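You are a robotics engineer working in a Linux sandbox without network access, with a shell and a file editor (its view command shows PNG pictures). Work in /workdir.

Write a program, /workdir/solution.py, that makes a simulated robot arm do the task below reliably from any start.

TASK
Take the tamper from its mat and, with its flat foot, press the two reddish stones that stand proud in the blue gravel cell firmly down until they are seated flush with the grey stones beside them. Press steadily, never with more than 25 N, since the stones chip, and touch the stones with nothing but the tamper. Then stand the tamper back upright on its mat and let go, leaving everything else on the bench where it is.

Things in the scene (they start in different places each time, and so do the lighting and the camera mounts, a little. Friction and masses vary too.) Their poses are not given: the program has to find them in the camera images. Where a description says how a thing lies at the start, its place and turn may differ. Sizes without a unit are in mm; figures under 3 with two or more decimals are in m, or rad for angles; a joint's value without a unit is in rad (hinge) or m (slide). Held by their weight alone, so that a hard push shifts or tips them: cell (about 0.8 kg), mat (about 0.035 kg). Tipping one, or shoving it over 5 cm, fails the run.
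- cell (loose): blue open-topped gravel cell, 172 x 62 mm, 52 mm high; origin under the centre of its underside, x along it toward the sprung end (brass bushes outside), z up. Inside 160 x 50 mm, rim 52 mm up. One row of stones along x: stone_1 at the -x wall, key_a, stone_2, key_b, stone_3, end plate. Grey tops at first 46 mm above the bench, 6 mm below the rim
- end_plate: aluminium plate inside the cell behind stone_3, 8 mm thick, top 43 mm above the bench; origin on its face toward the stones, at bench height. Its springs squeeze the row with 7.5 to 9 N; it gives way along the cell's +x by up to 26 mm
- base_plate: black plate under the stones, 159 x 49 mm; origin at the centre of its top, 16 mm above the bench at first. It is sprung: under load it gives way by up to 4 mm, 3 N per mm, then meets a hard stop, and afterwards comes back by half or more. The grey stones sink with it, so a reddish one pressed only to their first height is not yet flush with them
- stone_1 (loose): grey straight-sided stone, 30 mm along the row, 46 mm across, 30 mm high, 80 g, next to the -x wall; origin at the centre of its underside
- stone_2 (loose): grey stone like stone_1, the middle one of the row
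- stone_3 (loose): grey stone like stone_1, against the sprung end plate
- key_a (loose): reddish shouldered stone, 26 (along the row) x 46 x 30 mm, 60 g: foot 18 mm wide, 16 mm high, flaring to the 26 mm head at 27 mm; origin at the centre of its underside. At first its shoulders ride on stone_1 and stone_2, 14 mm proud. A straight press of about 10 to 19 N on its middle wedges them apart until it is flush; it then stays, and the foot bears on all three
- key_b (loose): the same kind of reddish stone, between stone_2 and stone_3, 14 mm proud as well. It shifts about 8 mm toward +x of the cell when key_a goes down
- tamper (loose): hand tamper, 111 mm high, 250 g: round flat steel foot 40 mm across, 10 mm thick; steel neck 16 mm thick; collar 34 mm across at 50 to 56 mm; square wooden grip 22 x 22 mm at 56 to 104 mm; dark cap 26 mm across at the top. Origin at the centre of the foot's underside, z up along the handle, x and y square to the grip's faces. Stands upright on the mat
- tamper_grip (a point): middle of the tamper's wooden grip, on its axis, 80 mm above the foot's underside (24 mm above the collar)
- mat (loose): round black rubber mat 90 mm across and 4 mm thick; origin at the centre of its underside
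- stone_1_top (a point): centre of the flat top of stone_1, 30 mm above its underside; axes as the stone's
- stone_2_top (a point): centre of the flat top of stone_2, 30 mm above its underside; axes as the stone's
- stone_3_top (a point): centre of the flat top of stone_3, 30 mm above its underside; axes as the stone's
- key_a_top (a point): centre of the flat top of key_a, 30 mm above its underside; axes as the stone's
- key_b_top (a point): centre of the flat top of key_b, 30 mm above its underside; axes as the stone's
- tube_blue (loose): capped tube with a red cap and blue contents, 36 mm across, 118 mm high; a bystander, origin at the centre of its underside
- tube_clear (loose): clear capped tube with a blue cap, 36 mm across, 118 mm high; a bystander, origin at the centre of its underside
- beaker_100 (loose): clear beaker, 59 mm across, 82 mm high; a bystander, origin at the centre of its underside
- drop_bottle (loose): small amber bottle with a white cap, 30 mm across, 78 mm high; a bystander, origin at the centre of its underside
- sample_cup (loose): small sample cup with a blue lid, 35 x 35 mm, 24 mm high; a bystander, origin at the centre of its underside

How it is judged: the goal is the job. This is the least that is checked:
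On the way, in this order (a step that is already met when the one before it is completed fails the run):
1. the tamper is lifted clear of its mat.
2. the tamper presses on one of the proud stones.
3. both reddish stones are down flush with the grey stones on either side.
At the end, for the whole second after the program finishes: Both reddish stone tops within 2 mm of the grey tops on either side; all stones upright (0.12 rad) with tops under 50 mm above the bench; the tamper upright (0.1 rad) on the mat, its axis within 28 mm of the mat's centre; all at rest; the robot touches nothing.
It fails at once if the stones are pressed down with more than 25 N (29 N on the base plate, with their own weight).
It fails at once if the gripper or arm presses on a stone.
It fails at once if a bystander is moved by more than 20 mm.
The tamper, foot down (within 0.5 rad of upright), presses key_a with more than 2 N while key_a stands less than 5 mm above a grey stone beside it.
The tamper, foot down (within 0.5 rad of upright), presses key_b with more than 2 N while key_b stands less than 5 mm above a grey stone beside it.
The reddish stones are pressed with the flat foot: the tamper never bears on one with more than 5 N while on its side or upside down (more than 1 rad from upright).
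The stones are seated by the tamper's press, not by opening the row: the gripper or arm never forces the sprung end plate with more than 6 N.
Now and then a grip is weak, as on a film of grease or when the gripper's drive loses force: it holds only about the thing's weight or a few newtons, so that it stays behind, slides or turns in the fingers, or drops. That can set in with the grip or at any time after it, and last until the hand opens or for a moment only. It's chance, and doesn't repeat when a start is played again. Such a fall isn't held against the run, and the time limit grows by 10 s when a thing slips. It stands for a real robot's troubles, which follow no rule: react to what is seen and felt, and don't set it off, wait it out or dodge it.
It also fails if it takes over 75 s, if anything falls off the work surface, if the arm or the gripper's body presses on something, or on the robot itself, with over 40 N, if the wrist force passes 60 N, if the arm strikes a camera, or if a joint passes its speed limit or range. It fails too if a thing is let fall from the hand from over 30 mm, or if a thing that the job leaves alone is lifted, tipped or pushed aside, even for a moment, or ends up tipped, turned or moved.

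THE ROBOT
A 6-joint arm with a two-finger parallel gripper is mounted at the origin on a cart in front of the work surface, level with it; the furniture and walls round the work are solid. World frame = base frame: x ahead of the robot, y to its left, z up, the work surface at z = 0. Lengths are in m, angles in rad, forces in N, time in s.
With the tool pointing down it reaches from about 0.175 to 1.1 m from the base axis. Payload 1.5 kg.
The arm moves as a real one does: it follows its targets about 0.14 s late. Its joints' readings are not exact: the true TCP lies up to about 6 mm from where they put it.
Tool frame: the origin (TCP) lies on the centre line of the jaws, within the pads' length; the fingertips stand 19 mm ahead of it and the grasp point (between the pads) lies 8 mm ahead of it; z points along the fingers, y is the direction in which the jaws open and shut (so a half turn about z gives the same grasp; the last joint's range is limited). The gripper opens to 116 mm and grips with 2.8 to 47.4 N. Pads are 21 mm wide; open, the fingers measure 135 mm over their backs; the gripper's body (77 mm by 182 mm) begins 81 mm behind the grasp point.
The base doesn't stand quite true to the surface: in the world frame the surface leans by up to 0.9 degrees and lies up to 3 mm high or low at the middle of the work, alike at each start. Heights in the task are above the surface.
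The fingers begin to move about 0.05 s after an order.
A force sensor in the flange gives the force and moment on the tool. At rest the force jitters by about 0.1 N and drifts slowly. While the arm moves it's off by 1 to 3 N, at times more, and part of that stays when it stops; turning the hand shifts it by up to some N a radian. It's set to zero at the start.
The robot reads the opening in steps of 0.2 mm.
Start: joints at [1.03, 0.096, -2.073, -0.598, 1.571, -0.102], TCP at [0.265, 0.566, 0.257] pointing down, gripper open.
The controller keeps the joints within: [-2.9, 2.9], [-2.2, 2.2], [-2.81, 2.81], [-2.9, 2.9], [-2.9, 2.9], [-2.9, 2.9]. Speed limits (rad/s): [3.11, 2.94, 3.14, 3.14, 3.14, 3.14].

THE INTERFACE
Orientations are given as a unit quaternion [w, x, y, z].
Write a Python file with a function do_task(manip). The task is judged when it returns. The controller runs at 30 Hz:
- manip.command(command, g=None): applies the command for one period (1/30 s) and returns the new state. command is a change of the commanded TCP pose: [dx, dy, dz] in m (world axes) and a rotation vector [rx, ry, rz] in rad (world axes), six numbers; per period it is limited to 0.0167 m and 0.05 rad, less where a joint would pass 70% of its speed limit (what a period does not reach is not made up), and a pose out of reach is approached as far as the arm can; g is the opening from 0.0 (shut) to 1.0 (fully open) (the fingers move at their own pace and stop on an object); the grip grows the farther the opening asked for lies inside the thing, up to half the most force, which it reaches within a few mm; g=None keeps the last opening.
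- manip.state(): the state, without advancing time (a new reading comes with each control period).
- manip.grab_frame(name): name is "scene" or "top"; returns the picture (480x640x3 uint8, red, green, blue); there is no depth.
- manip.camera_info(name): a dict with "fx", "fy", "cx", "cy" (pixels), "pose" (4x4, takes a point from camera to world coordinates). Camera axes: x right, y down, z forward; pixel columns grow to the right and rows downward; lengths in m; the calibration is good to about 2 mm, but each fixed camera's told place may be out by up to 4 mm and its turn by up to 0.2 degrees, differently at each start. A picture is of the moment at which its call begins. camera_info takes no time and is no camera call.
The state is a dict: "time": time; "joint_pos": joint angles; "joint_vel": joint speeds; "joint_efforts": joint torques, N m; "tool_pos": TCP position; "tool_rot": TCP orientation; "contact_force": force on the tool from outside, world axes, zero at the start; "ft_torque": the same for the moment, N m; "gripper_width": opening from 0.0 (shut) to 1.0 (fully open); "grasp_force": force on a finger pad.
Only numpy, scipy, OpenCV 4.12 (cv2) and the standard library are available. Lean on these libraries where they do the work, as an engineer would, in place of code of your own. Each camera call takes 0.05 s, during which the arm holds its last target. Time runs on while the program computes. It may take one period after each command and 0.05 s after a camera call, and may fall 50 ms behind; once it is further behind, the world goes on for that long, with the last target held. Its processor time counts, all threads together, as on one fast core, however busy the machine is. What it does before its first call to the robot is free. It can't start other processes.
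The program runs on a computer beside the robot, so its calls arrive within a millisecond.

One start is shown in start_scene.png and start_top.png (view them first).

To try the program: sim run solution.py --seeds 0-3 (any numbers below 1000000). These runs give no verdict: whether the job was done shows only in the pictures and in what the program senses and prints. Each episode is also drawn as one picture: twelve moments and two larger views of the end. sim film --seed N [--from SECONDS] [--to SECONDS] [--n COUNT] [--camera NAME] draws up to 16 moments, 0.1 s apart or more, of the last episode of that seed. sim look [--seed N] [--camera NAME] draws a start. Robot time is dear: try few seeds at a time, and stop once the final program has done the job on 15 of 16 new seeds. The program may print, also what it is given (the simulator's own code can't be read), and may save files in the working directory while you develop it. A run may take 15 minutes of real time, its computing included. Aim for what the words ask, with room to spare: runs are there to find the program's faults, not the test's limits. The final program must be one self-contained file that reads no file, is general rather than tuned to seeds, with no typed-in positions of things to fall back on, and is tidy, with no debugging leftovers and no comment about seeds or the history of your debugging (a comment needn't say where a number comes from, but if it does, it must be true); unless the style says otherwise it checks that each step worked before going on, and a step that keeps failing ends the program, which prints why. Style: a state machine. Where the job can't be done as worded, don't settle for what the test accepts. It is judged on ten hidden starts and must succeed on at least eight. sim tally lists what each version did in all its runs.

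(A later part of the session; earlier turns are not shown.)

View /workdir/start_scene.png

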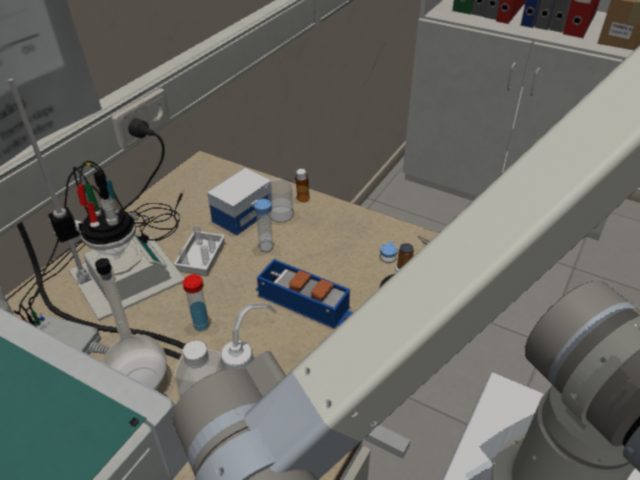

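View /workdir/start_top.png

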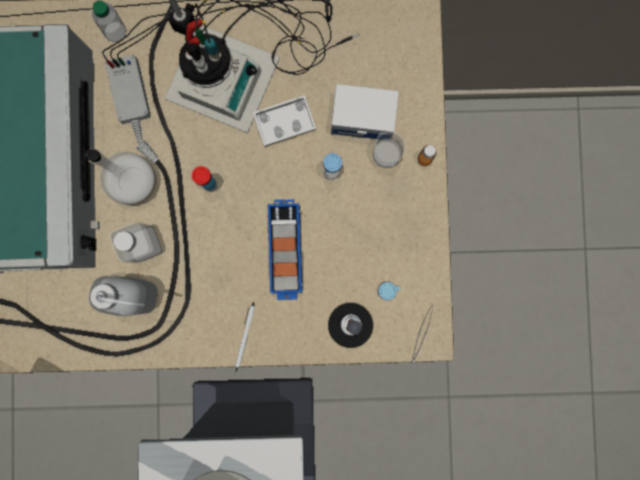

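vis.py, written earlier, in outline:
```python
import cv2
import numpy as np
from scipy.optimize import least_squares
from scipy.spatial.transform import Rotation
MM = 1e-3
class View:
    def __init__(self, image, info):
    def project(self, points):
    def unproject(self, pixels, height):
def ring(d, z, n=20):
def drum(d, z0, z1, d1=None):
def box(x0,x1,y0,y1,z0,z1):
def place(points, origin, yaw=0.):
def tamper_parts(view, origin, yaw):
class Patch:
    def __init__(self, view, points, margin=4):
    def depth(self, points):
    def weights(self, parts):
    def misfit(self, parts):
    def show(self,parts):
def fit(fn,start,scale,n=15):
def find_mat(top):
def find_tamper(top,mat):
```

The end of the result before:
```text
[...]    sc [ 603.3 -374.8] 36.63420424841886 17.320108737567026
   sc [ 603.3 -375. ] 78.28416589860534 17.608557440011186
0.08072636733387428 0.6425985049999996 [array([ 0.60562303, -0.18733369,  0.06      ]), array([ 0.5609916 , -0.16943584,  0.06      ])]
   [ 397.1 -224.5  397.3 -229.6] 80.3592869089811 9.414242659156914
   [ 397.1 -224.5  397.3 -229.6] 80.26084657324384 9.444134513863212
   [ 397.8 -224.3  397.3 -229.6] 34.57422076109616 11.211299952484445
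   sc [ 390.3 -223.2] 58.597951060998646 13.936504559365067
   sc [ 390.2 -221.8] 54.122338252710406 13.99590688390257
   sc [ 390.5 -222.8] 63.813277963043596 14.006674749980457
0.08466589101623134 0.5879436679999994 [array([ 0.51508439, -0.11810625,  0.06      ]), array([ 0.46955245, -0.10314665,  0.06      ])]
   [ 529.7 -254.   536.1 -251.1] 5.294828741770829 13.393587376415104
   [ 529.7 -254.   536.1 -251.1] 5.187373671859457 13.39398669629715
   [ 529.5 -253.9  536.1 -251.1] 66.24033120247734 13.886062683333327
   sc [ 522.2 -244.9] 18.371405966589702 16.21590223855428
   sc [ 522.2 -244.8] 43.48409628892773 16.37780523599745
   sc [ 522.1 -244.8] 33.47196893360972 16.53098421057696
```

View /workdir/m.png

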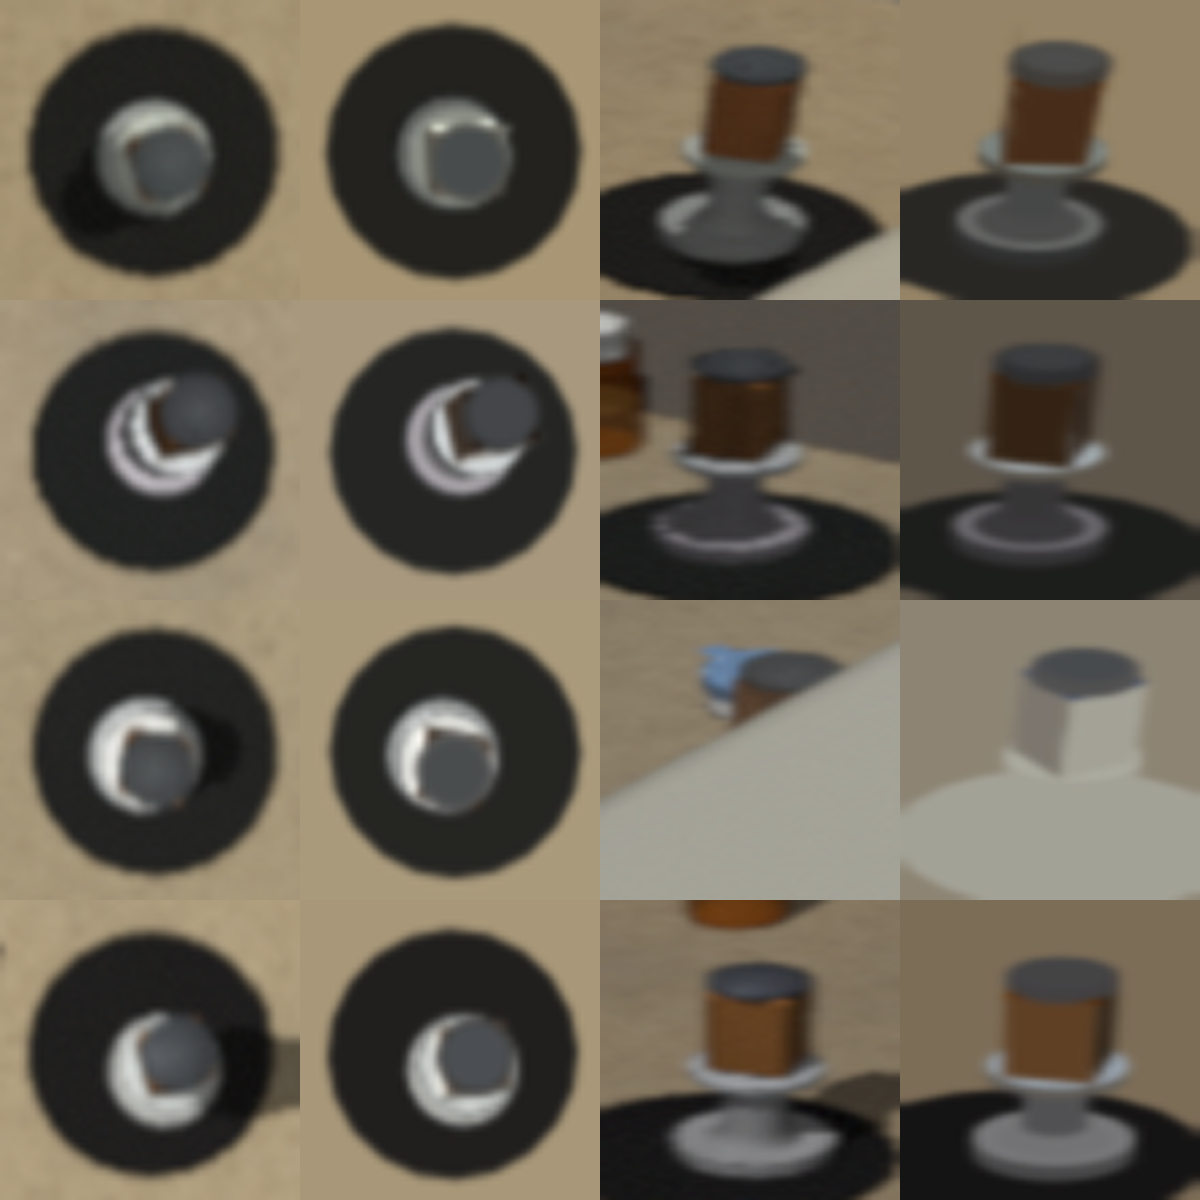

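```bash
cd /workdir; mkdir -p e; cp vis.py probe2.py; cat >> probe2.py <<'E'
import pickle
def down(y): return Rotation.from_euler('xz',[np.pi,y])
class Arm:
    def __init__(s,m):
        s.m=m; s.s=m.state(); s.pos=np.array(s.s['tool_pos']); s.rot=Rotation.from_quat(s.s['tool_rot'],scalar_first=True); s.log=[]; s.tag=''
    def step(s,d=(0,0,0),r=(0,0,0),g=None):
        s.s=s.m.command(np.r_[d,r],g); s.pos=s.pos+d; s.rot=Rotation.from_rotvec(r)*s.rot
        s.log.append(dict(s.s,cmd=s.pos,tag=s.tag))
    def wait(s,t,g=None):
        f=[]
        for _ in range(int(t*30)): s.step(g=g); f.append(s.s['contact_force'])
        return np.mean(f[len(f)//2:],0)
    def move(s,p,yaw=None,v=.25,g=None):
        d=np.array(p)-s.pos; r=np.zeros(3) if yaw is None else (down(yaw)*s.rot.inv()).as_rotvec()
        n=int(30*max(np.linalg.norm(d)/v,np.linalg.norm(r)/.7,.4))
        u=np.linspace(0,1,n+1); u=u*u*(3-2*u)
        for k in np.diff(u): s.step(d*k,r*k,g)
def do_task(m):
    a=Arm(m); P={}
    def snap(n):
        P[n]={c:(m.grab_frame(c),m.camera_info(c)) for c in ('top','scene')}; P[n]['s']=a.s
        print(n,round(a.s['time'],1),((a.s['tool_pos']-a.pos)*1e3).round(1),a.s['contact_force'].round(1),a.s['gripper_width']*116,a.s['grasp_force'])
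    snap('start'); top=View(*P['start']['top'])
    e,mat=find_mat(top); p=find_tamper(top,mat)[0][0][0]; keys=sorted(find_keys(top),key=lambda k:k[0])
    yaw=(p[2]+np.radians(62+45))%(np.pi/2)-np.radians(62+45)
    a.move([.28,.45,.33]); a.move([*p[:2],.3],yaw,g=.5); a.move([*p[:2],.16]); a.wait(.5); snap('hover')
    a.move([*p[:2],.09],v=.1); a.wait(.5); snap('around'); a.tag='close'
    for g in np.linspace(.5,0,40): a.step(g=g)
    a.wait(.3); snap('grip'); a.tag='lift'
    a.move([*p[:2],.18],v=.1); a.wait(.5); snap('lift')
    a.move([*keys[0][:2],.17],v=.1);a.move([*keys[0][:2],.158],v=.1); f0=a.wait(.6); snap('over'); a.tag='press'
    for i in range(300):
        f=a.s['contact_force'][2]-f0[2]
        a.step([0,0,-np.clip((19-f)*.0005,-.005,.006)/30])
    snap('pressed'); a.tag='up'
    a.move([*keys[0][:2],.17],v=.05); a.wait(.5); snap('up')
    a.move([*p[:2],.17],v=.1);a.move([*p[:2],.09],v=.1); a.wait(.5); a.wait(.5,.5);a.move([*p[:2],.2],v=.1)
    pickle.dump((P,a.log),open('/workdir/e/%d.pkl'%(p[0]*1e3),'wb'))
E
time sim run probe2.py --seeds 0-1; ls e
cat > t2.py <<'E'
from vis import *
import pickle,glob
rows=[]
for f in sorted(glob.glob('e/*.pkl')):
    P,log=pickle.load(open(f,'rb'))
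    for c,h in (('scene',60),('top',110)):
        r=[]
        for n in ('hover','around','grip','over','pressed'):
            v=View(*P[n][c]); u=v.project(P[n]['s']['tool_pos']-[0,0,.03])
            r.append(cv2.resize(cv2.getRectSubPix(v.image,(2*h,2*h),tuple(np.round(u)+.5)),(380,380),interpolation=cv2.INTER_CUBIC))
        rows.append(np.hstack(r))
cv2.imwrite('m.png',np.vstack(rows)[...,::-1])
E
python3 t2.py; python3 -c "import matplotlib"
```

View /workdir/m.png

```text
seed 0: ran (30.96 s, 0.36 s of it while the program computed)
  peaks (forces smoothed over 0.04 s; joint_speed as a share of its limit): {'wrist_N': 17.25, 'joint_speed': 0.35}
  printed:
    start 0.0 [0. 0. 0.] [0. 0. 0.] 115.91801413549389 0.0
    hover 6.0 [ 1.4 -0.1  1.9] [ -0.5 -11.3   0.2] 57.959007067746946 0.0
    around 7.3 [0.3 0.1 1.5] [ -0.9 -11.1  -0.1] 57.959007067746946 0.0
    grip 9.0 [0.1 0.2 0.7] [  0.4 -11.2   0.6] 21.884226857438374 23.608919978141785
    lift 10.5 [-0.4  0.6 -0.5] [ -0.8 -11.6  -2.9] 21.884226857438374 23.60979437828064
    over 13.3 [0.4 0.1 0.9] [ -0.6 -11.5  -2.1] 21.884226857438374 23.6103156208992
    pressed 23.4 [ 2.4 -0.3  3.2] [ -4.6 -11.1  16.8] 21.884226857438374 23.689802885055542
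    up 24.9 [-0.1  0.9  0.2] [ -0.8 -11.1  -2.6] 21.884226857438374 23.660481870174408
seed 1: ran (30.42 s, 0.19 s of it while the program computed)
  peaks (forces smoothed over 0.04 s; joint_speed as a share of its limit): {'wrist_N': 15.78, 'joint_speed': 0.32}
  printed:
    start 0.0 [0. 0. 0.] [0. 0. 0.] 115.91801413549389 0.0
    hover 5.6 [ 1.4 -0.   2. ] [-5.9  5.1  0.2] 57.959007067746946 0.0
    around 6.9 [0.1 0.2 1.2] [-5.7  5.3  0.2] 57.959007067746946 0.0
    grip 8.6 [-0.1  0.3  0.6] [-5.5  5.  -1.5] 23.251991036028272 22.66143979768458
    lift 10.1 [-0.3  0.5 -0.4] [-5.9  5.  -2.4] 23.251991036028272 22.65815155033124
    over 12.8 [0.5 0.3 0.9] [-5.5  5.3 -2. ] 23.251991036028272 22.66174601851162
    pressed 22.9 [ 2.9 -0.   3.6] [-6.3  7.9 15.7] 23.251991036028272 22.840287780569497
    up 24.4 [-0.2  0.9  0.2] [-5.8  5.1 -2.8] 23.251991036028272 22.698186894740502
seed 0 drawn, picture: /workdir/pics/film_6_0.png
seed 1 drawn, picture: /workdir/pics/film_6_1.png
2 run
397.pkl
438.pkl

real	2m52.801s
user	0m0.061s
sys	0m0.031s
Traceback (most recent call last):
  File "<string>", line 1, in <module>
    import matplotlib
ModuleNotFoundError: No module named 'matplotlib'
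```

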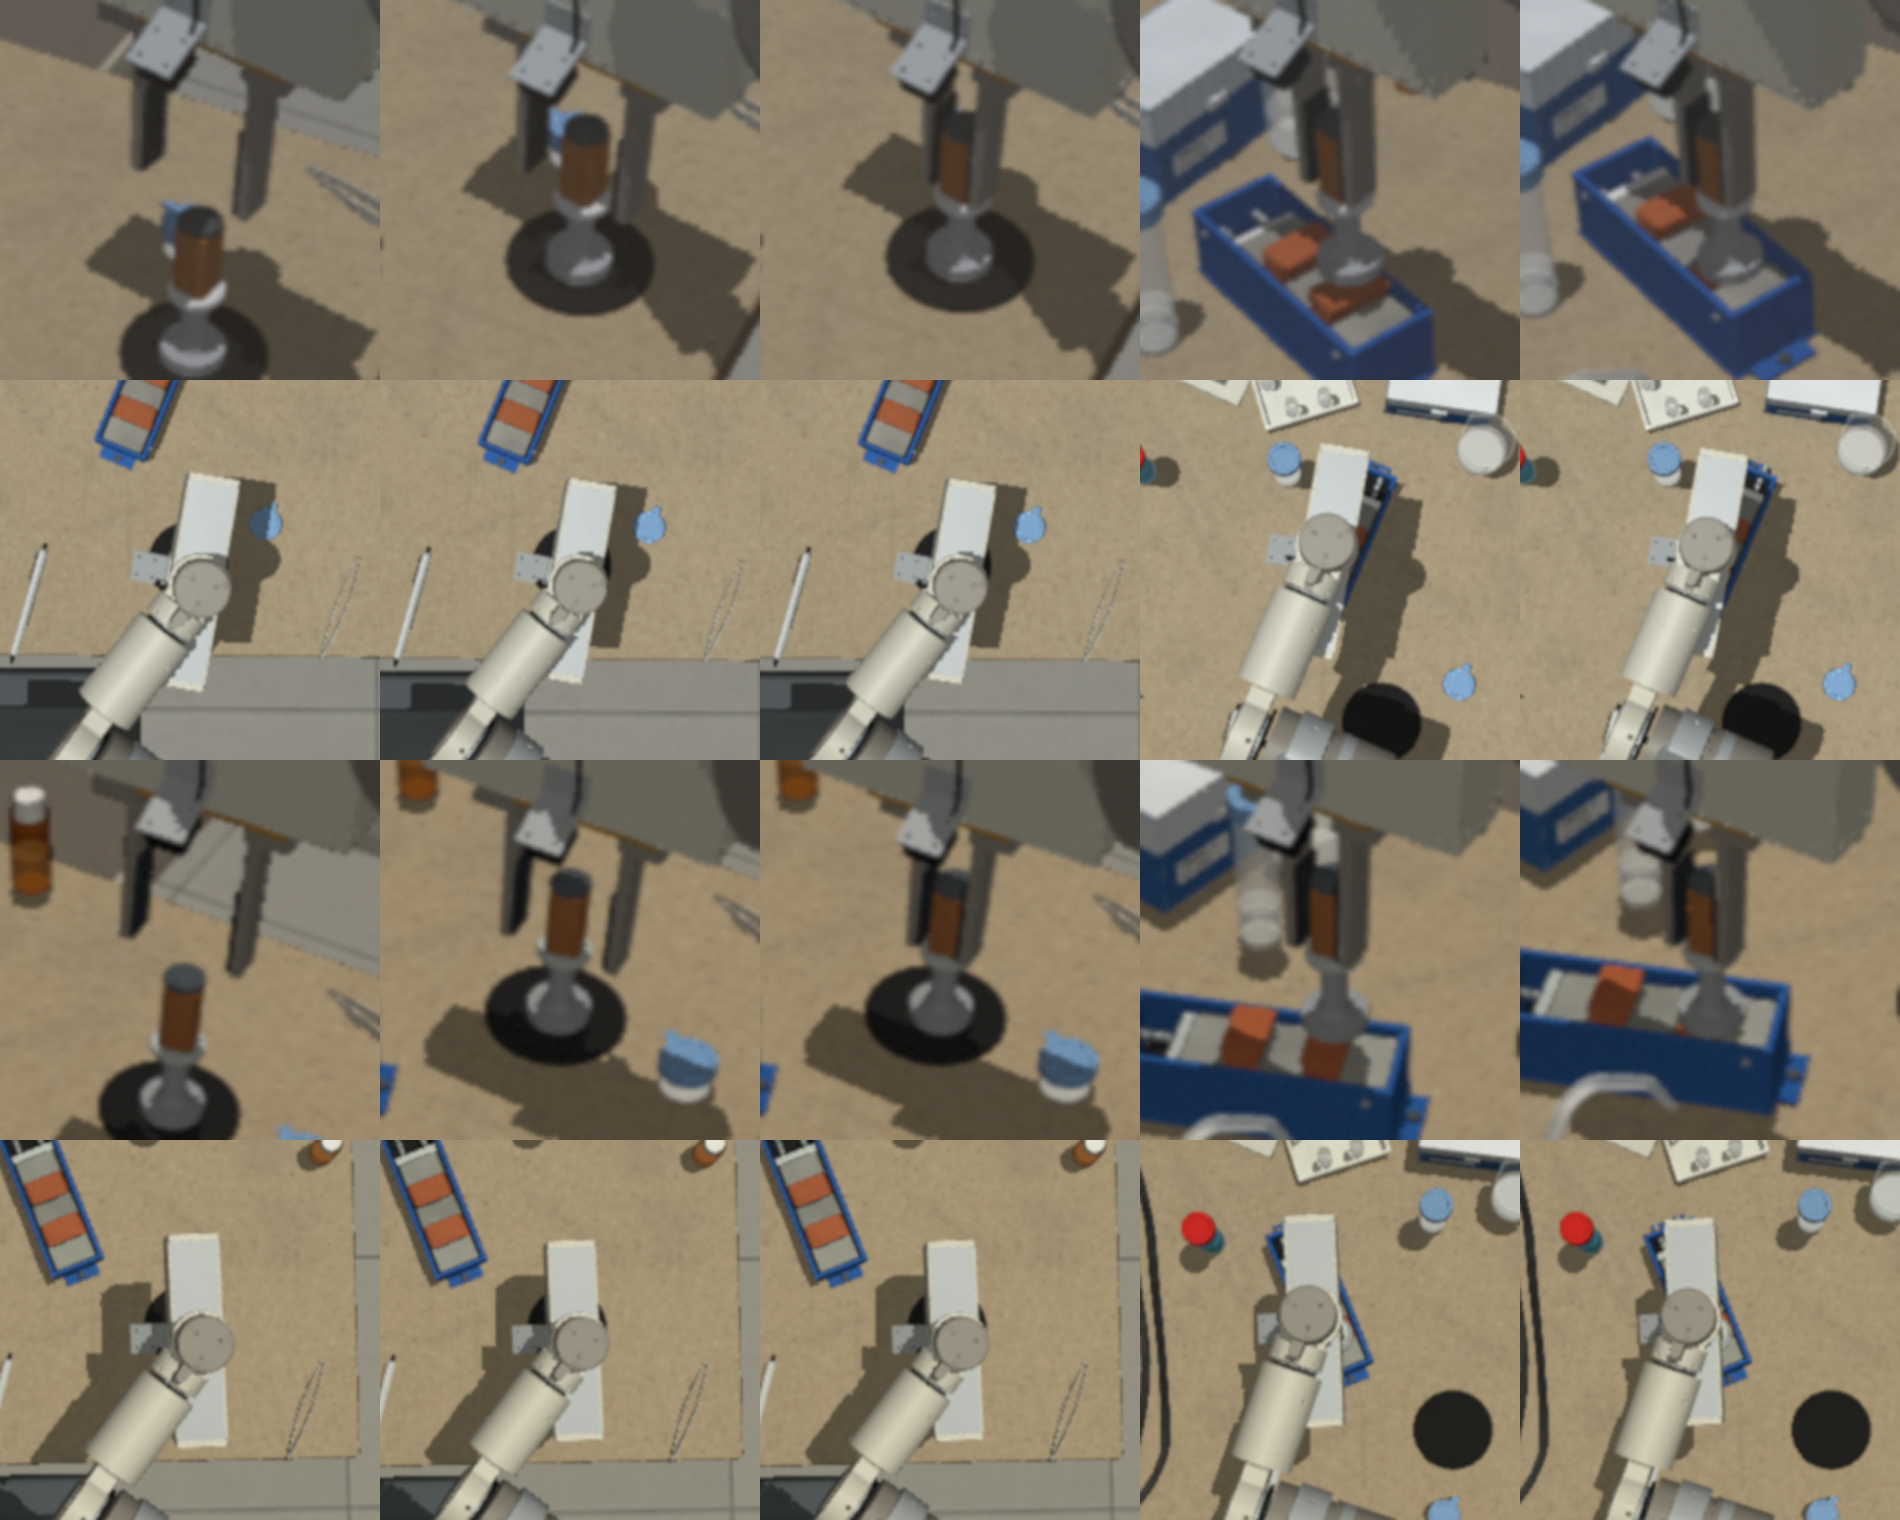

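```bash
cd /workdir; cat > t3.py <<'E'
import pickle,glob,numpy as np
from scipy.spatial.transform import Rotation as R
np.set_printoptions(suppress=True,linewidth=200)
for f in sorted(glob.glob('e/*.pkl')):
    P,log=pickle.load(open(f,'rb'))
    for tag,st in(('close',3),('lift',4),('press',6),('up',5)):
        L=[l for l in log if l['tag']==tag][:300 if tag=='press' else 50]; a=L[0]; print(tag)
        for l in L[::st]: print(round(l['time'],2),(l['cmd']*1e3)[2].round(1),(l['tool_pos']*1e3).round(1),(l['contact_force']-a['contact_force']).round(1),(l['ft_torque']-a['ft_torque']).round(2),round(l['gripper_width']*116,1),round(l['grasp_force'],1),(R.from_quat(l['tool_rot'],scalar_first=True).apply([0,0,1])[:2]*1e3).round())
E
python3 t3.py
```

View /workdir/pics/film_6_0.png

```text
close
7.42 90.0 [ 397.4 -224.5   91.5] [0. 0. 0.] [0. 0. 0.] 58.0 0.0 [ 1. -3.]
7.53 90.0 [ 397.3 -224.4   91.2] [0.2 0.1 0.2] [-0.01 -0.01  0.  ] 56.6 0.0 [ 0. -2.]
7.62 90.0 [ 397.1 -224.3   90.9] [ 0.1  0.2 -0.1] [-0.01 -0.02 -0.  ] 52.7 0.0 [-0. -2.]
7.72 90.0 [ 397.1 -224.3   90.7] [0.1 0.  0.3] [ 0.   -0.02  0.  ] 48.2 0.0 [-1. -2.]
7.83 90.0 [ 397.1 -224.3   90.7] [0.2 0.1 0.2] [-0.   -0.01  0.01] 43.8 0.0 [-1. -2.]
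7.92 90.0 [ 397.1 -224.3   90.7] [0.3 0.2 0.4] [ 0.   -0.02  0.01] 39.3 0.0 [-1. -2.]
8.03 90.0 [ 397.1 -224.3   90.7] [ 0.4 -0.1  0.3] [ 0.   -0.02  0.  ] 34.9 0.0 [-1. -2.]
8.12 90.0 [ 397.1 -224.3   90.7] [0.2 0.2 0.2] [-0.01 -0.02  0.  ] 30.4 0.0 [-1. -2.]
8.22 90.0 [ 397.1 -224.3   90.7] [ 0.4 -0.   0.4] [ 0.   -0.02  0.01] 26.0 0.0 [-1. -2.]
8.32 90.0 [ 397.1 -224.3   90.7] [ 1.2 -0.1  0.8] [ 0.03 -0.25  0.  ] 21.9 23.7 [-1. -2.]
8.43 90.0 [ 397.1 -224.3   90.7] [1.4 0.1 0.6] [ 0.02 -0.24  0.02] 21.9 23.6 [-1. -2.]
8.53 90.0 [ 397.1 -224.3   90.7] [1.  0.1 0.8] [ 0.   -0.23  0.02] 21.9 23.6 [-1. -2.]
8.62 90.0 [ 397.1 -224.3   90.7] [1.3 0.  0.8] [ 0.   -0.24  0.02] 21.9 23.6 [-1. -2.]
8.72 90.0 [ 397.1 -224.3   90.7] [1.3 0.2 0.7] [ 0.02 -0.24  0.01] 21.9 23.6 [-1. -2.]
8.82 90.0 [ 397.1 -224.3   90.7] [1.1 0.1 0.8] [ 0.   -0.24  0.02] 21.9 23.6 [-1. -2.]
8.93 90.0 [ 397.1 -224.3   90.8] [1.2 0.1 1. ] [ 0.02 -0.24  0.03] 21.9 23.6 [-1. -2.]
9.03 90.0 [ 397.1 -224.3   90.7] [1.3 0.1 0.8] [ 0.02 -0.22  0.03] 21.9 23.6 [-1. -2.]
lift
9.16 90.4 [ 397.1 -224.3   90.7] [0. 0. 0.] [0. 0. 0.] 21.9 23.6 [-1. -2.]
9.29 98.7 [ 397.  -224.3   90.8] [-1.2 -0.5 -3.6] [-0.05  0.28 -0.01] 21.9 23.6 [-1. -2.]
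9.43 114.9 [ 394.9 -222.6   96. ] [-1.3 -0.3 -3.4] [-0.02  0.24  0.  ] 21.9 23.6 [-8.  4.]
9.56 135.0 [ 393.1 -221.2  110.7] [-1.  -0.2 -3.7] [0.   0.24 0.  ] 21.9 23.6 [-9.  5.]
9.69 155.1 [ 392.9 -221.1  130.1] [-0.7 -0.4 -3.5] [-0.02  0.21 -0.01] 21.9 23.6 [-9.  4.]
9.82 171.3 [ 393.7 -221.7  150.3] [-0.6 -0.3 -3.2] [-0.02  0.22 -0.01] 21.9 23.6 [-6.  3.]
9.96 179.6 [ 394.2 -222.1  166.7] [-1.6 -0.5 -3.2] [-0.04  0.21 -0.01] 21.9 23.6 [-4.  1.]
10.09 180.0 [ 395.1 -222.8  176.1] [-1.1 -0.1 -2.6] [-0.    0.23 -0.01] 21.9 23.6 [-3. -0.]
10.22 180.0 [ 396.  -223.5  178.6] [-1.3 -0.1 -3. ] [-0.03  0.21 -0.01] 21.9 23.6 [-3. -0.]
10.36 180.0 [ 396.3 -223.7  179. ] [-1.1 -0.6 -3.2] [-0.01  0.21 -0.  ] 21.9 23.6 [-3.  0.]
10.49 180.0 [ 396.6 -223.9  179.5] [-1.3 -0.5 -3.5] [-0.02  0.24 -0.01] 21.9 23.6 [-2. -0.]
10.72 179.8 [ 397.2 -224.4  180.7] [-1.4 -0.4 -3.3] [ 0.01  0.23 -0.01] 21.9 23.6 [-1. -2.]
10.86 179.3 [ 400.  -224.1  182.4] [-1.9 -0.7 -2.8] [-0.03  0.27 -0.01] 21.9 23.6 [ 2. -4.]
press
13.43 157.8 [ 561.3 -169.   158.8] [0. 0. 0.] [0. 0. 0.] 21.9 23.6 [-0. -1.]
13.62 156.6 [ 561.5 -168.8  158.8] [-0.2 -0.2 -0. ] [-0.01  0.    0.  ] 21.9 23.6 [ 1. -2.]
13.82 155.4 [ 561.4 -168.7  157.2] [-0.2 -0.1 -0.1] [-0.02 -0.01  0.02] 21.9 23.6 [-0. -1.]
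14.03 154.2 [ 561.3 -168.7  155.8] [-0.3  0.  -0.1] [-0.02  0.    0.01] 21.9 23.6 [-0. -1.]
14.22 153.0 [ 561.3 -168.7  154.6] [-0.1  0.3 -0.1] [-0.02  0.01  0.03] 21.9 23.6 [-0. -1.]
14.43 151.8 [ 561.3 -168.7  153.4] [-0.2 -0.1 -0.2] [-0.02  0.01  0.01] 21.9 23.6 [-0. -1.]
14.62 150.6 [ 561.3 -168.7  152.2] [-0.2 -0.4 -0.3] [-0.01 -0.    0.01] 21.9 23.6 [-0. -1.]
14.82 149.4 [ 561.3 -168.8  151. ] [-0.2  0.1 -0.1] [0.01 0.01 0.02] 21.9 23.6 [-0. -2.]
15.03 148.2 [ 561.3 -168.8  149.8] [-0.3 -0.2 -0.1] [-0.02 -0.    0.02] 21.9 23.6 [-0. -2.]
15.22 147.0 [ 561.3 -168.8  148.6] [-0.3 -0.   0.3] [-0.02 -0.01  0.01] 21.9 23.6 [-0. -2.]
15.43 145.8 [ 561.3 -168.8  147.4] [ 0.  -0.2  0.1] [-0.02  0.01  0.01] 21.9 23.6 [-0. -2.]
15.62 144.6 [ 561.3 -168.8  146.2] [ 0.3  0.  -0.2] [-0.01  0.02  0.01] 21.9 23.6 [-0. -2.]
15.82 143.4 [ 561.7 -169.   145.6] [-2.5  0.5  5.7] [0.11 0.71 0.  ] 21.9 23.6 [ 1. -2.]
16.02 142.2 [ 562.  -169.1  144.6] [-3.4  0.5  8.2] [0.18 1.01 0.01] 21.9 23.6 [ 1. -2.]
16.23 141.2 [ 562.4 -169.2  143.9] [-3.4  1.3  9.1] [ 0.35  0.94 -0.02] 21.9 23.7 [ 2. -3.]
16.43 140.4 [ 562.5 -169.3  143.1] [-3.8  1.7 11.9] [ 0.44  1.02 -0.03] 21.9 23.7 [ 3. -3.]
16.62 139.7 [ 562.6 -169.3  142.5] [-3.4  1.6 11.8] [ 0.42  0.96 -0.02] 21.9 23.7 [ 3. -3.]
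16.82 139.0 [ 562.7 -169.4  141.9] [-3.1  1.5 11.9] [ 0.39  0.92 -0.  ] 21.9 23.7 [ 4. -3.]
17.02 138.3 [ 562.8 -169.4  141.3] [-3.1  1.3 12.1] [ 0.36  0.86 -0.01] 21.9 23.7 [ 4. -4.]
17.23 137.6 [ 563.  -169.5  140.7] [-2.8  1.1 12.1] [ 0.35  0.8  -0.  ] 21.9 23.7 [ 5. -4.]
17.43 136.9 [ 563.1 -169.5  140.2] [-2.8  1.1 12.1] [ 0.33  0.77 -0.01] 21.9 23.7 [ 5. -4.]
17.62 136.3 [ 563.2 -169.6  139.7] [-2.6  1.  12.2] [ 0.3   0.73 -0.01] 21.9 23.7 [ 5. -4.]
17.82 135.6 [ 563.3 -169.6  139.1] [-2.3  0.9 12.5] [ 0.28  0.67 -0.01] 21.9 23.7 [ 6. -4.]
18.02 135.0 [ 563.4 -169.7  138.6] [-2.2  1.1 13.1] [ 0.28  0.61 -0.01] 21.9 23.7 [ 6. -4.]
18.23 134.4 [ 563.6 -169.7  138. ] [-2.1  0.6 12.8] [ 0.25  0.57 -0.01] 21.9 23.7 [ 6. -4.]
18.43 133.8 [ 563.7 -169.8  137.5] [-2.   0.9 13.2] [ 0.23  0.53 -0.01] 21.9 23.7 [ 7. -5.]
18.62 133.2 [ 563.8 -169.8  137. ] [-1.8  0.8 12.6] [ 0.22  0.47 -0.01] 21.9 23.7 [ 7. -5.]
18.82 132.6 [ 563.9 -169.9  136.6] [-1.6  0.7 13.2] [ 0.21  0.43 -0.01] 21.9 23.7 [ 7. -5.]
19.02 132.0 [ 564.  -169.9  136.1] [-1.3  0.4 13. ] [ 0.17  0.38 -0.01] 21.9 23.7 [ 8. -5.]
19.23 131.5 [ 564.1 -169.9  135.6] [-1.2  0.6 13.7] [0.18 0.35 0.  ] 21.9 23.7 [ 8. -5.]
19.43 130.9 [ 564.2 -170.   135.2] [-1.2  0.7 13.6] [0.16 0.33 0.  ] 21.9 23.7 [ 8. -5.]
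19.62 130.4 [ 564.3 -170.   134.7] [-0.8  0.8 13.6] [ 0.13  0.27 -0.  ] 21.9 23.7 [ 8. -5.]
19.82 129.9 [ 564.4 -170.1  134.3] [-1.   0.6 13.8] [0.13 0.23 0.01] 21.9 23.7 [ 9. -5.]
20.02 129.4 [ 564.5 -170.1  133.9] [-0.8  0.6 14.2] [ 0.11  0.2  -0.  ] 21.9 23.7 [ 9. -6.]
20.23 129.0 [ 564.6 -170.2  133.5] [-0.9  0.7 14.3] [0.11 0.2  0.01] 21.9 23.7 [ 9. -6.]
20.43 128.5 [ 564.7 -170.2  133.1] [-0.6  0.3 14.3] [0.1  0.15 0.01] 21.9 23.7 [ 9. -6.]
20.62 128.1 [ 564.8 -170.2  132.8] [-0.2  0.6 14. ] [ 0.07  0.1  -0.  ] 21.9 23.7 [10. -6.]
20.82 127.6 [ 564.8 -170.3  132.4] [-0.4  0.2 14.9] [ 0.06  0.08 -0.  ] 21.9 23.7 [10. -6.]
21.02 126.7 [ 563.1 -169.5  129.8] [ 2.  -0.6  5.8] [-0.25 -0.61  0.03] 21.9 23.7 [ 6. -4.]
21.23 125.9 [ 563.2 -169.6  129.2] [ 1.3 -1.2 13.7] [-0.25 -0.16  0.01] 21.9 23.7 [ 6. -4.]
21.43 125.5 [ 563.2 -169.6  128.7] [-0.1 -0.5 14.9] [-0.19  0.13  0.  ] 21.9 23.7 [ 5. -4.]
21.62 125.1 [ 563.3 -169.6  128.4] [-1.1 -0.4 15.6] [-0.15  0.34  0.01] 21.9 23.7 [ 5. -4.]
21.82 124.8 [ 563.3 -169.7  128.1] [-1.3 -0.4 16.1] [-0.14  0.47 -0.  ] 21.9 23.7 [ 5. -4.]
22.02 124.5 [ 563.3 -169.7  127.8] [-2.  -0.1 16.7] [-0.09  0.61 -0.01] 21.9 23.7 [ 5. -4.]
22.23 124.3 [ 563.3 -169.7  127.6] [-2.6  0.  17. ] [-0.09  0.71 -0.  ] 21.9 23.7 [ 5. -4.]
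22.43 124.2 [ 563.4 -169.7  127.5] [-3.3  0.2 19.1] [-0.01  1.    0.  ] 21.9 23.7 [ 5. -4.]
22.62 124.2 [ 563.4 -169.7  127.5] [-3.7  0.1 19.2] [-0.02  1.06  0.  ] 21.9 23.7 [ 6. -4.]
22.82 124.3 [ 563.4 -169.7  127.5] [-3.9  0.7 18.9] [-0.01  1.05 -0.01] 21.9 23.7 [ 6. -4.]
23.02 124.3 [ 563.4 -169.7  127.5] [-3.8  0.4 19.2] [-0.01  1.06 -0.01] 21.9 23.7 [ 6. -4.]
23.23 124.3 [ 563.4 -169.7  127.5] [-4.1  0.6 19.1] [-0.01  1.06 -0.  ] 21.9 23.7 [ 6. -4.]
up
23.52 124.5 [ 563.4 -169.7  127.5] [0. 0. 0.] [0. 0. 0.] 21.9 23.7 [ 6. -4.]
23.69 130.1 [ 563.4 -169.7  127.5] [ 0.  -0.2 -0.2] [-0.  0.  0.] 21.9 23.7 [ 6. -4.]
23.86 140.9 [ 561.4 -168.8  129.4] [  5.4  -0.7 -17.5] [-0.12 -1.41  0.01] 21.9 23.7 [-1. -1.]
24.02 153.4 [ 557.9 -167.3  138.5] [  3.8   0.2 -20.3] [-0.01 -1.1   0.01] 21.9 23.7 [-9.  2.]
24.19 164.2 [ 557.4 -167.1  152.3] [  3.5  -0.3 -19.9] [-0.   -1.05  0.02] 21.9 23.7 [-7.  1.]
24.36 169.8 [ 560.6 -168.5  165.6] [  3.7  -0.4 -19.4] [-0.   -1.09  0.02] 21.9 23.7 [-1. -1.]
24.52 170.0 [ 561.2 -168.7  170.4] [  3.6  -0.4 -19.6] [ 0.   -1.05  0.02] 21.9 23.7 [ 0. -2.]
24.69 170.0 [ 560.9 -168.6  170.2] [  3.7  -0.2 -19.8] [ 0.01 -1.06  0.01] 21.9 23.7 [-1. -1.]
24.86 170.0 [ 560.9 -168.6  170.2] [  4.   -0.1 -19.8] [-0.   -1.04  0.03] 21.9 23.7 [-1. -1.]
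25.12 170.0 [ 561.2 -169.1  170.7] [  3.5  -0.1 -20.3] [ 0.03 -1.04  0.03] 21.9 23.7 [-1. -2.]
close
7.01 90.0 [ 438.4 -258.8   91.2] [0. 0. 0.] [0. 0. 0.] 58.0 0.0 [ 0. -2.]
7.11 90.0 [ 438.4 -258.9   91.2] [0.  0.5 0.1] [-0.    0.01 -0.  ] 56.6 0.0 [ 0. -2.]
7.21 90.0 [ 438.4 -258.8   91.2] [-0.1  0.1  0. ] [-0.    0.02 -0.01] 52.7 0.0 [ 0. -2.]
7.31 90.0 [ 438.4 -258.9   91.2] [0.  0.4 0.5] [-0.    0.02 -0.  ] 48.2 0.0 [ 0. -2.]
7.41 90.0 [ 438.3 -258.8   90.8] [-0.1 -0.   0.2] [-0.01  0.02  0.  ] 43.8 0.0 [-0. -2.]
7.51 90.0 [ 438.2 -258.7   90.6] [-0.4  0.1  0.2] [-0.    0.01 -0.  ] 39.3 0.0 [-1. -1.]
7.61 90.0 [ 438.2 -258.7   90.6] [-0.3  0.3  0.1] [-0.01  0.    0.  ] 34.9 0.0 [-1. -1.]
7.71 90.0 [ 438.2 -258.7   90.6] [-0.1  0.3  0.1] [-0.01  0.01  0.01] 30.4 0.0 [-1. -1.]
7.81 90.0 [ 438.3 -258.7   90.6] [0.8 0.4 0.6] [ 0.01 -0.17  0.  ] 26.0 0.4 [-0. -1.]
7.91 90.0 [ 438.2 -258.7   90.6] [-0.1  0.  -1.9] [-0.01 -0.01 -0.01] 23.3 22.7 [-1. -1.]
8.01 90.0 [ 438.2 -258.7   90.6] [-0.1  0.1 -1.8] [ 0.   -0.01  0.  ] 23.3 22.7 [-1. -1.]
8.11 90.0 [ 438.2 -258.7   90.6] [ 0. -0. -2.] [ 0. -0.  0.] 23.3 22.7 [-1. -1.]
8.21 90.0 [ 438.2 -258.7   90.6] [-0.2  0.1 -2. ] [ 0.02 -0.   -0.  ] 23.3 22.7 [-1. -1.]
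8.31 90.0 [ 438.2 -258.7   90.6] [-0.   0.2 -1.7] [ 0.02 -0.01 -0.01] 23.3 22.7 [-1. -1.]
8.41 90.0 [ 438.2 -258.7   90.6] [-0.1  0.2 -1.9] [ 0.02  0.   -0.  ] 23.3 22.7 [-1. -1.]
8.51 90.0 [ 438.2 -258.7   90.6] [-0.  -0.1 -1.7] [0.01 0.   0.  ] 23.3 22.7 [-1. -1.]
8.61 90.0 [ 438.2 -258.7   90.6] [ 0.   0.1 -1.7] [ 0.02 -0.    0.01] 23.3 22.7 [-1. -1.]
lift
8.74 90.4 [ 438.2 -258.7   90.6] [0. 0. 0.] [0. 0. 0.] 23.3 22.7 [-1. -1.]
8.88 98.7 [ 438.2 -258.7   90.6] [-0.2 -0.2 -0.9] [-0.02  0.03  0.02] 23.3 22.7 [-1. -1.]
9.01 114.9 [ 436.3 -257.2   95.8] [-0.5 -0.1 -2.4] [ 0.01  0.04 -0.  ] 23.3 22.7 [-7.  4.]
9.14 135.0 [ 434.9 -256.1  111.2] [-0.3  0.4 -0.8] [0.02 0.04 0.01] 23.3 22.7 [-8.  4.]
9.28 155.1 [ 434.8 -256.   130.9] [-0.4  0.5 -1.1] [ 0.01  0.03 -0.  ] 23.3 22.7 [-7.  3.]
9.41 171.3 [ 435.5 -256.5  151.1] [-0.4  0.5 -1.3] [0.   0.04 0.02] 23.3 22.7 [-5.  2.]
9.54 179.6 [ 435.9 -256.9  167.5] [-0.3  0.5 -0.5] [ 0.01  0.05 -0.  ] 23.3 22.7 [-3.  1.]
9.68 180.0 [ 436.9 -257.7  177.1] [ 0.2  0.2 -0.6] [0.   0.02 0.  ] 23.3 22.7 [-1. -1.]
9.81 180.0 [ 437.6 -258.2  179.2] [-0.4  0.  -0.8] [ 0.    0.02 -0.02] 23.3 22.7 [-2. -1.]
9.94 180.0 [ 437.7 -258.3  179.3] [-0.7  0.3 -1. ] [-0.    0.03 -0.02] 23.3 22.7 [-2. -0.]
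10.07 180.0 [ 438.  -258.5  179.6] [-0.4  0.  -0.9] [-0.    0.04 -0.01] 23.3 22.7 [-2. -0.]
10.31 179.8 [ 438.4 -258.8  180.6] [-0.4  0.1 -1. ] [-0.01  0.04 -0.01] 23.3 22.7 [-0. -2.]
10.44 179.3 [ 440.1 -257.   181.2] [-0.5 -0.4 -0.3] [-0.04  0.06  0.  ] 23.3 22.7 [ 0. -2.]
press
12.97 157.8 [ 547.  -129.   158.7] [0. 0. 0.] [0. 0. 0.] 23.3 22.7 [-0. -2.]
13.18 156.6 [ 547.2 -129.   158.8] [-0.3  0.1  0.1] [-0.01  0.02  0.01] 23.3 22.7 [ 1. -2.]
13.38 155.4 [ 547.  -128.9  157.3] [-0.1  0.4  0.2] [-0.01  0.02  0.02] 23.3 22.7 [ 0. -2.]
13.57 154.2 [ 546.9 -128.9  155.8] [-0.2  0.1  0.2] [-0.    0.01 -0.  ] 23.3 22.7 [-0. -2.]
13.78 153.0 [ 547.  -128.9  154.6] [ 0.   0.3 -0.1] [-0.    0.03 -0.01] 23.3 22.7 [-0. -2.]
13.97 151.8 [ 546.9 -128.9  153.4] [0.2 0.1 0. ] [-0.   -0.    0.01] 23.3 22.7 [-0. -2.]
14.18 150.6 [ 546.9 -128.9  152.2] [-0.   0.3  0.2] [-0.01  0.01  0.  ] 23.3 22.7 [-0. -2.]
14.38 149.4 [ 547.  -128.9  151. ] [-0.4  0.3  0.2] [-0.02  0.03 -0.01] 23.3 22.7 [-0. -2.]
14.57 148.2 [ 546.9 -128.9  149.8] [-0.3  0.4 -0.1] [0.   0.02 0.  ] 23.3 22.7 [-0. -2.]
14.78 147.0 [ 547.  -128.9  148.6] [-0.1  0.2 -0.3] [ 0.01  0.03 -0.01] 23.3 22.7 [-0. -2.]
14.97 145.8 [ 546.9 -128.9  147.4] [-0.2  0.1  0.2] [-0.01  0.02 -0.01] 23.3 22.7 [-0. -2.]
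15.18 144.6 [ 547.  -128.9  146.2] [-0.3 -0.   0.1] [-0.01  0.01  0.  ] 23.3 22.7 [-0. -2.]
15.38 143.4 [ 547.1 -128.9  145.2] [-1.3  0.2  2.9] [ 0.11  0.36 -0.  ] 23.3 22.7 [ 0. -2.]
15.57 142.2 [ 547.5 -129.1  144.5] [-3.5  1.1  7.1] [ 0.28  0.99 -0.01] 23.3 22.8 [ 1. -2.]
15.78 141.1 [ 547.6 -129.2  143.5] [-4.1  1.1  9.1] [ 0.23  1.15 -0.02] 23.3 22.8 [ 2. -2.]
15.97 140.2 [ 547.7 -129.2  142.6] [-5.2  1.1 11.2] [ 0.24  1.36 -0.03] 23.3 22.8 [ 2. -3.]
16.18 139.4 [ 547.9 -129.3  141.9] [-5.5  0.8 12.1] [ 0.21  1.41 -0.03] 23.3 22.8 [ 3. -3.]
16.38 138.7 [ 548.1 -129.3  141.4] [-5.4  0.7 12.9] [ 0.18  1.39 -0.03] 23.3 22.8 [ 3. -3.]
16.57 138.0 [ 548.2 -129.4  140.8] [-5.   0.8 12.7] [ 0.15  1.37 -0.02] 23.3 22.8 [ 4. -3.]
16.77 137.4 [ 548.3 -129.5  140.3] [-5.1  0.5 13. ] [ 0.12  1.35 -0.01] 23.3 22.8 [ 4. -3.]
16.98 136.8 [ 548.5 -129.5  139.8] [-5.   0.5 13.1] [ 0.11  1.28 -0.02] 23.3 22.8 [ 5. -3.]
17.18 136.2 [ 548.6 -129.5  139.3] [-5.1  0.7 13.6] [ 0.08  1.3  -0.02] 23.3 22.8 [ 5. -4.]
17.38 135.6 [ 548.7 -129.6  138.8] [-4.8  0.6 13.3] [ 0.1   1.21 -0.02] 23.3 22.8 [ 5. -4.]
17.57 135.0 [ 548.8 -129.6  138.3] [-4.7  0.6 13.6] [ 0.1   1.16 -0.02] 23.3 22.8 [ 6. -4.]
17.77 134.5 [ 548.9 -129.7  137.8] [-4.4  0.7 13.8] [ 0.08  1.1  -0.01] 23.3 22.8 [ 6. -4.]
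17.98 133.9 [ 549.  -129.7  137.4] [-4.4  0.7 14.2] [ 0.1   1.09 -0.01] 23.3 22.8 [ 6. -4.]
18.18 133.4 [ 549.1 -129.7  137. ] [-4.1  0.5 14.3] [ 0.09  1.04 -0.01] 23.3 22.8 [ 7. -4.]
18.38 132.9 [ 549.2 -129.8  136.6] [-3.9  0.4 14.8] [ 0.08  0.99 -0.01] 23.3 22.8 [ 7. -4.]
18.57 132.5 [ 549.3 -129.8  136.2] [-3.9  0.7 14.6] [ 0.09  0.95 -0.  ] 23.3 22.8 [ 7. -4.]
18.77 132.0 [ 549.4 -129.8  135.8] [-3.8  0.5 14.5] [ 0.12  0.91 -0.02] 23.3 22.8 [ 7. -4.]
18.98 131.6 [ 549.5 -129.8  135.4] [-4.   0.6 15.5] [ 0.14  0.98 -0.02] 23.3 22.8 [ 8. -4.]
19.18 131.2 [ 549.6 -129.9  135.1] [-3.9  0.7 16. ] [ 0.18  0.97 -0.01] 23.3 22.8 [ 8. -5.]
19.38 130.8 [ 549.7 -129.9  134.8] [-3.6  0.6 15.5] [ 0.21  0.9  -0.02] 23.3 22.8 [ 8. -5.]
19.57 130.4 [ 549.7 -129.9  134.4] [-3.5  0.9 15.9] [ 0.22  0.92 -0.  ] 23.3 22.8 [ 8. -5.]
19.77 130.1 [ 549.8 -129.9  134.1] [-3.5  0.8 15.8] [ 0.26  0.89 -0.01] 23.3 22.8 [ 8. -5.]
19.98 129.7 [ 549.8 -129.9  133.8] [-3.5  0.9 15.9] [0.29 0.84 0.  ] 23.3 22.8 [ 9. -5.]
20.18 129.4 [ 549.9 -130.   133.5] [-3.6  1.2 15.9] [ 0.29  0.81 -0.01] 23.3 22.8 [ 9. -5.]
20.38 129.0 [ 550.  -130.   133.2] [-3.3  0.9 15.5] [ 0.33  0.78 -0.  ] 23.3 22.8 [ 9. -5.]
20.57 128.6 [ 550.1 -130.   132.9] [-3.3  1.2 15.3] [ 0.34  0.79 -0.01] 23.3 22.8 [ 9. -5.]
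20.77 128.3 [ 550.2 -130.   132.7] [-3.3  1.3 15.7] [ 0.38  0.81 -0.  ] 23.3 22.8 [ 9. -5.]
20.98 128.0 [ 550.3 -130.1  132.4] [-3.3  1.3 16.2] [ 0.37  0.88 -0.01] 23.3 22.8 [ 9. -5.]
21.18 127.7 [ 550.3 -130.1  132.2] [-3.4  1.7 16.4] [ 0.42  0.86 -0.  ] 23.3 22.8 [ 9. -5.]
21.38 127.4 [ 550.4 -130.1  131.9] [-3.3  0.8 15.8] [0.25 0.75 0.06] 23.3 23.1 [10. -5.]
21.57 127.1 [ 550.5 -130.2  131.7] [-3.6  1.4 16.4] [0.32 0.8  0.05] 23.3 23.0 [10. -5.]
21.77 126.8 [ 550.4 -130.1  131.3] [-2.3  0.9 16.5] [0.25 0.54 0.05] 23.3 23.0 [10. -5.]
21.98 125.8 [ 549.  -129.6  129.1] [ 2.1 -0.7  5.8] [-0.19 -0.79  0.01] 23.3 22.7 [ 6. -4.]
22.18 124.9 [ 549.3 -129.5  128.5] [ 0.7  1.6 14.9] [ 0.27 -0.17 -0.  ] 23.3 22.8 [ 7. -3.]
22.38 124.5 [ 549.4 -129.6  128.1] [-0.1  1.8 16.4] [ 0.38  0.06 -0.01] 23.3 22.8 [ 7. -3.]
22.57 124.2 [ 549.5 -129.6  127.8] [-0.6  2.7 17. ] [ 0.46  0.17 -0.01] 23.3 22.8 [ 7. -3.]
22.77 124.0 [ 549.5 -129.6  127.6] [-0.5  2.7 17.3] [0.5  0.27 0.01] 23.3 22.8 [ 8. -3.]
up
23.07 124.1 [ 549.6 -129.6  127.4] [0. 0. 0.] [0. 0. 0.] 23.3 22.9 [ 8. -3.]
23.24 129.7 [ 549.6 -129.6  127.4] [-0.1 -0.4 -0.2] [0.01 0.   0.01] 23.3 22.9 [ 8. -3.]
23.41 140.6 [ 546.8 -128.7  128.9] [  1.2  -3.5 -17.2] [-0.62 -0.48  0.02] 23.3 22.7 [-2. -0.]
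23.57 153.3 [ 543.5 -127.5  138.8] [  0.5  -3.1 -18.4] [-0.54 -0.32 -0.01] 23.3 22.7 [-8.  2.]
23.74 164.2 [ 543.  -127.3  152.4] [  0.1  -3.5 -18.8] [-0.55 -0.29  0.01] 23.3 22.7 [-7.  1.]
23.91 169.8 [ 546.2 -128.5  165.6] [  0.4  -3.  -18.4] [-0.54 -0.32 -0.  ] 23.3 22.7 [-0. -1.]
24.07 170.0 [ 546.9 -128.7  170.4] [  0.3  -3.1 -18.6] [-0.54 -0.32  0.  ] 23.3 22.7 [ 1. -1.]
24.24 170.0 [ 546.6 -128.6  170.3] [  0.3  -3.3 -18.6] [-0.53 -0.31 -0.01] 23.3 22.7 [-1. -1.]
24.41 170.0 [ 546.5 -128.7  170.2] [  0.4  -3.2 -18.8] [-0.55 -0.31  0.01] 23.3 22.7 [-1. -1.]
24.68 170.0 [ 546.9 -129.4  170.7] [  0.7  -2.8 -19. ] [-0.52 -0.33 -0.  ] 23.3 22.7 [-0. -1.]
```

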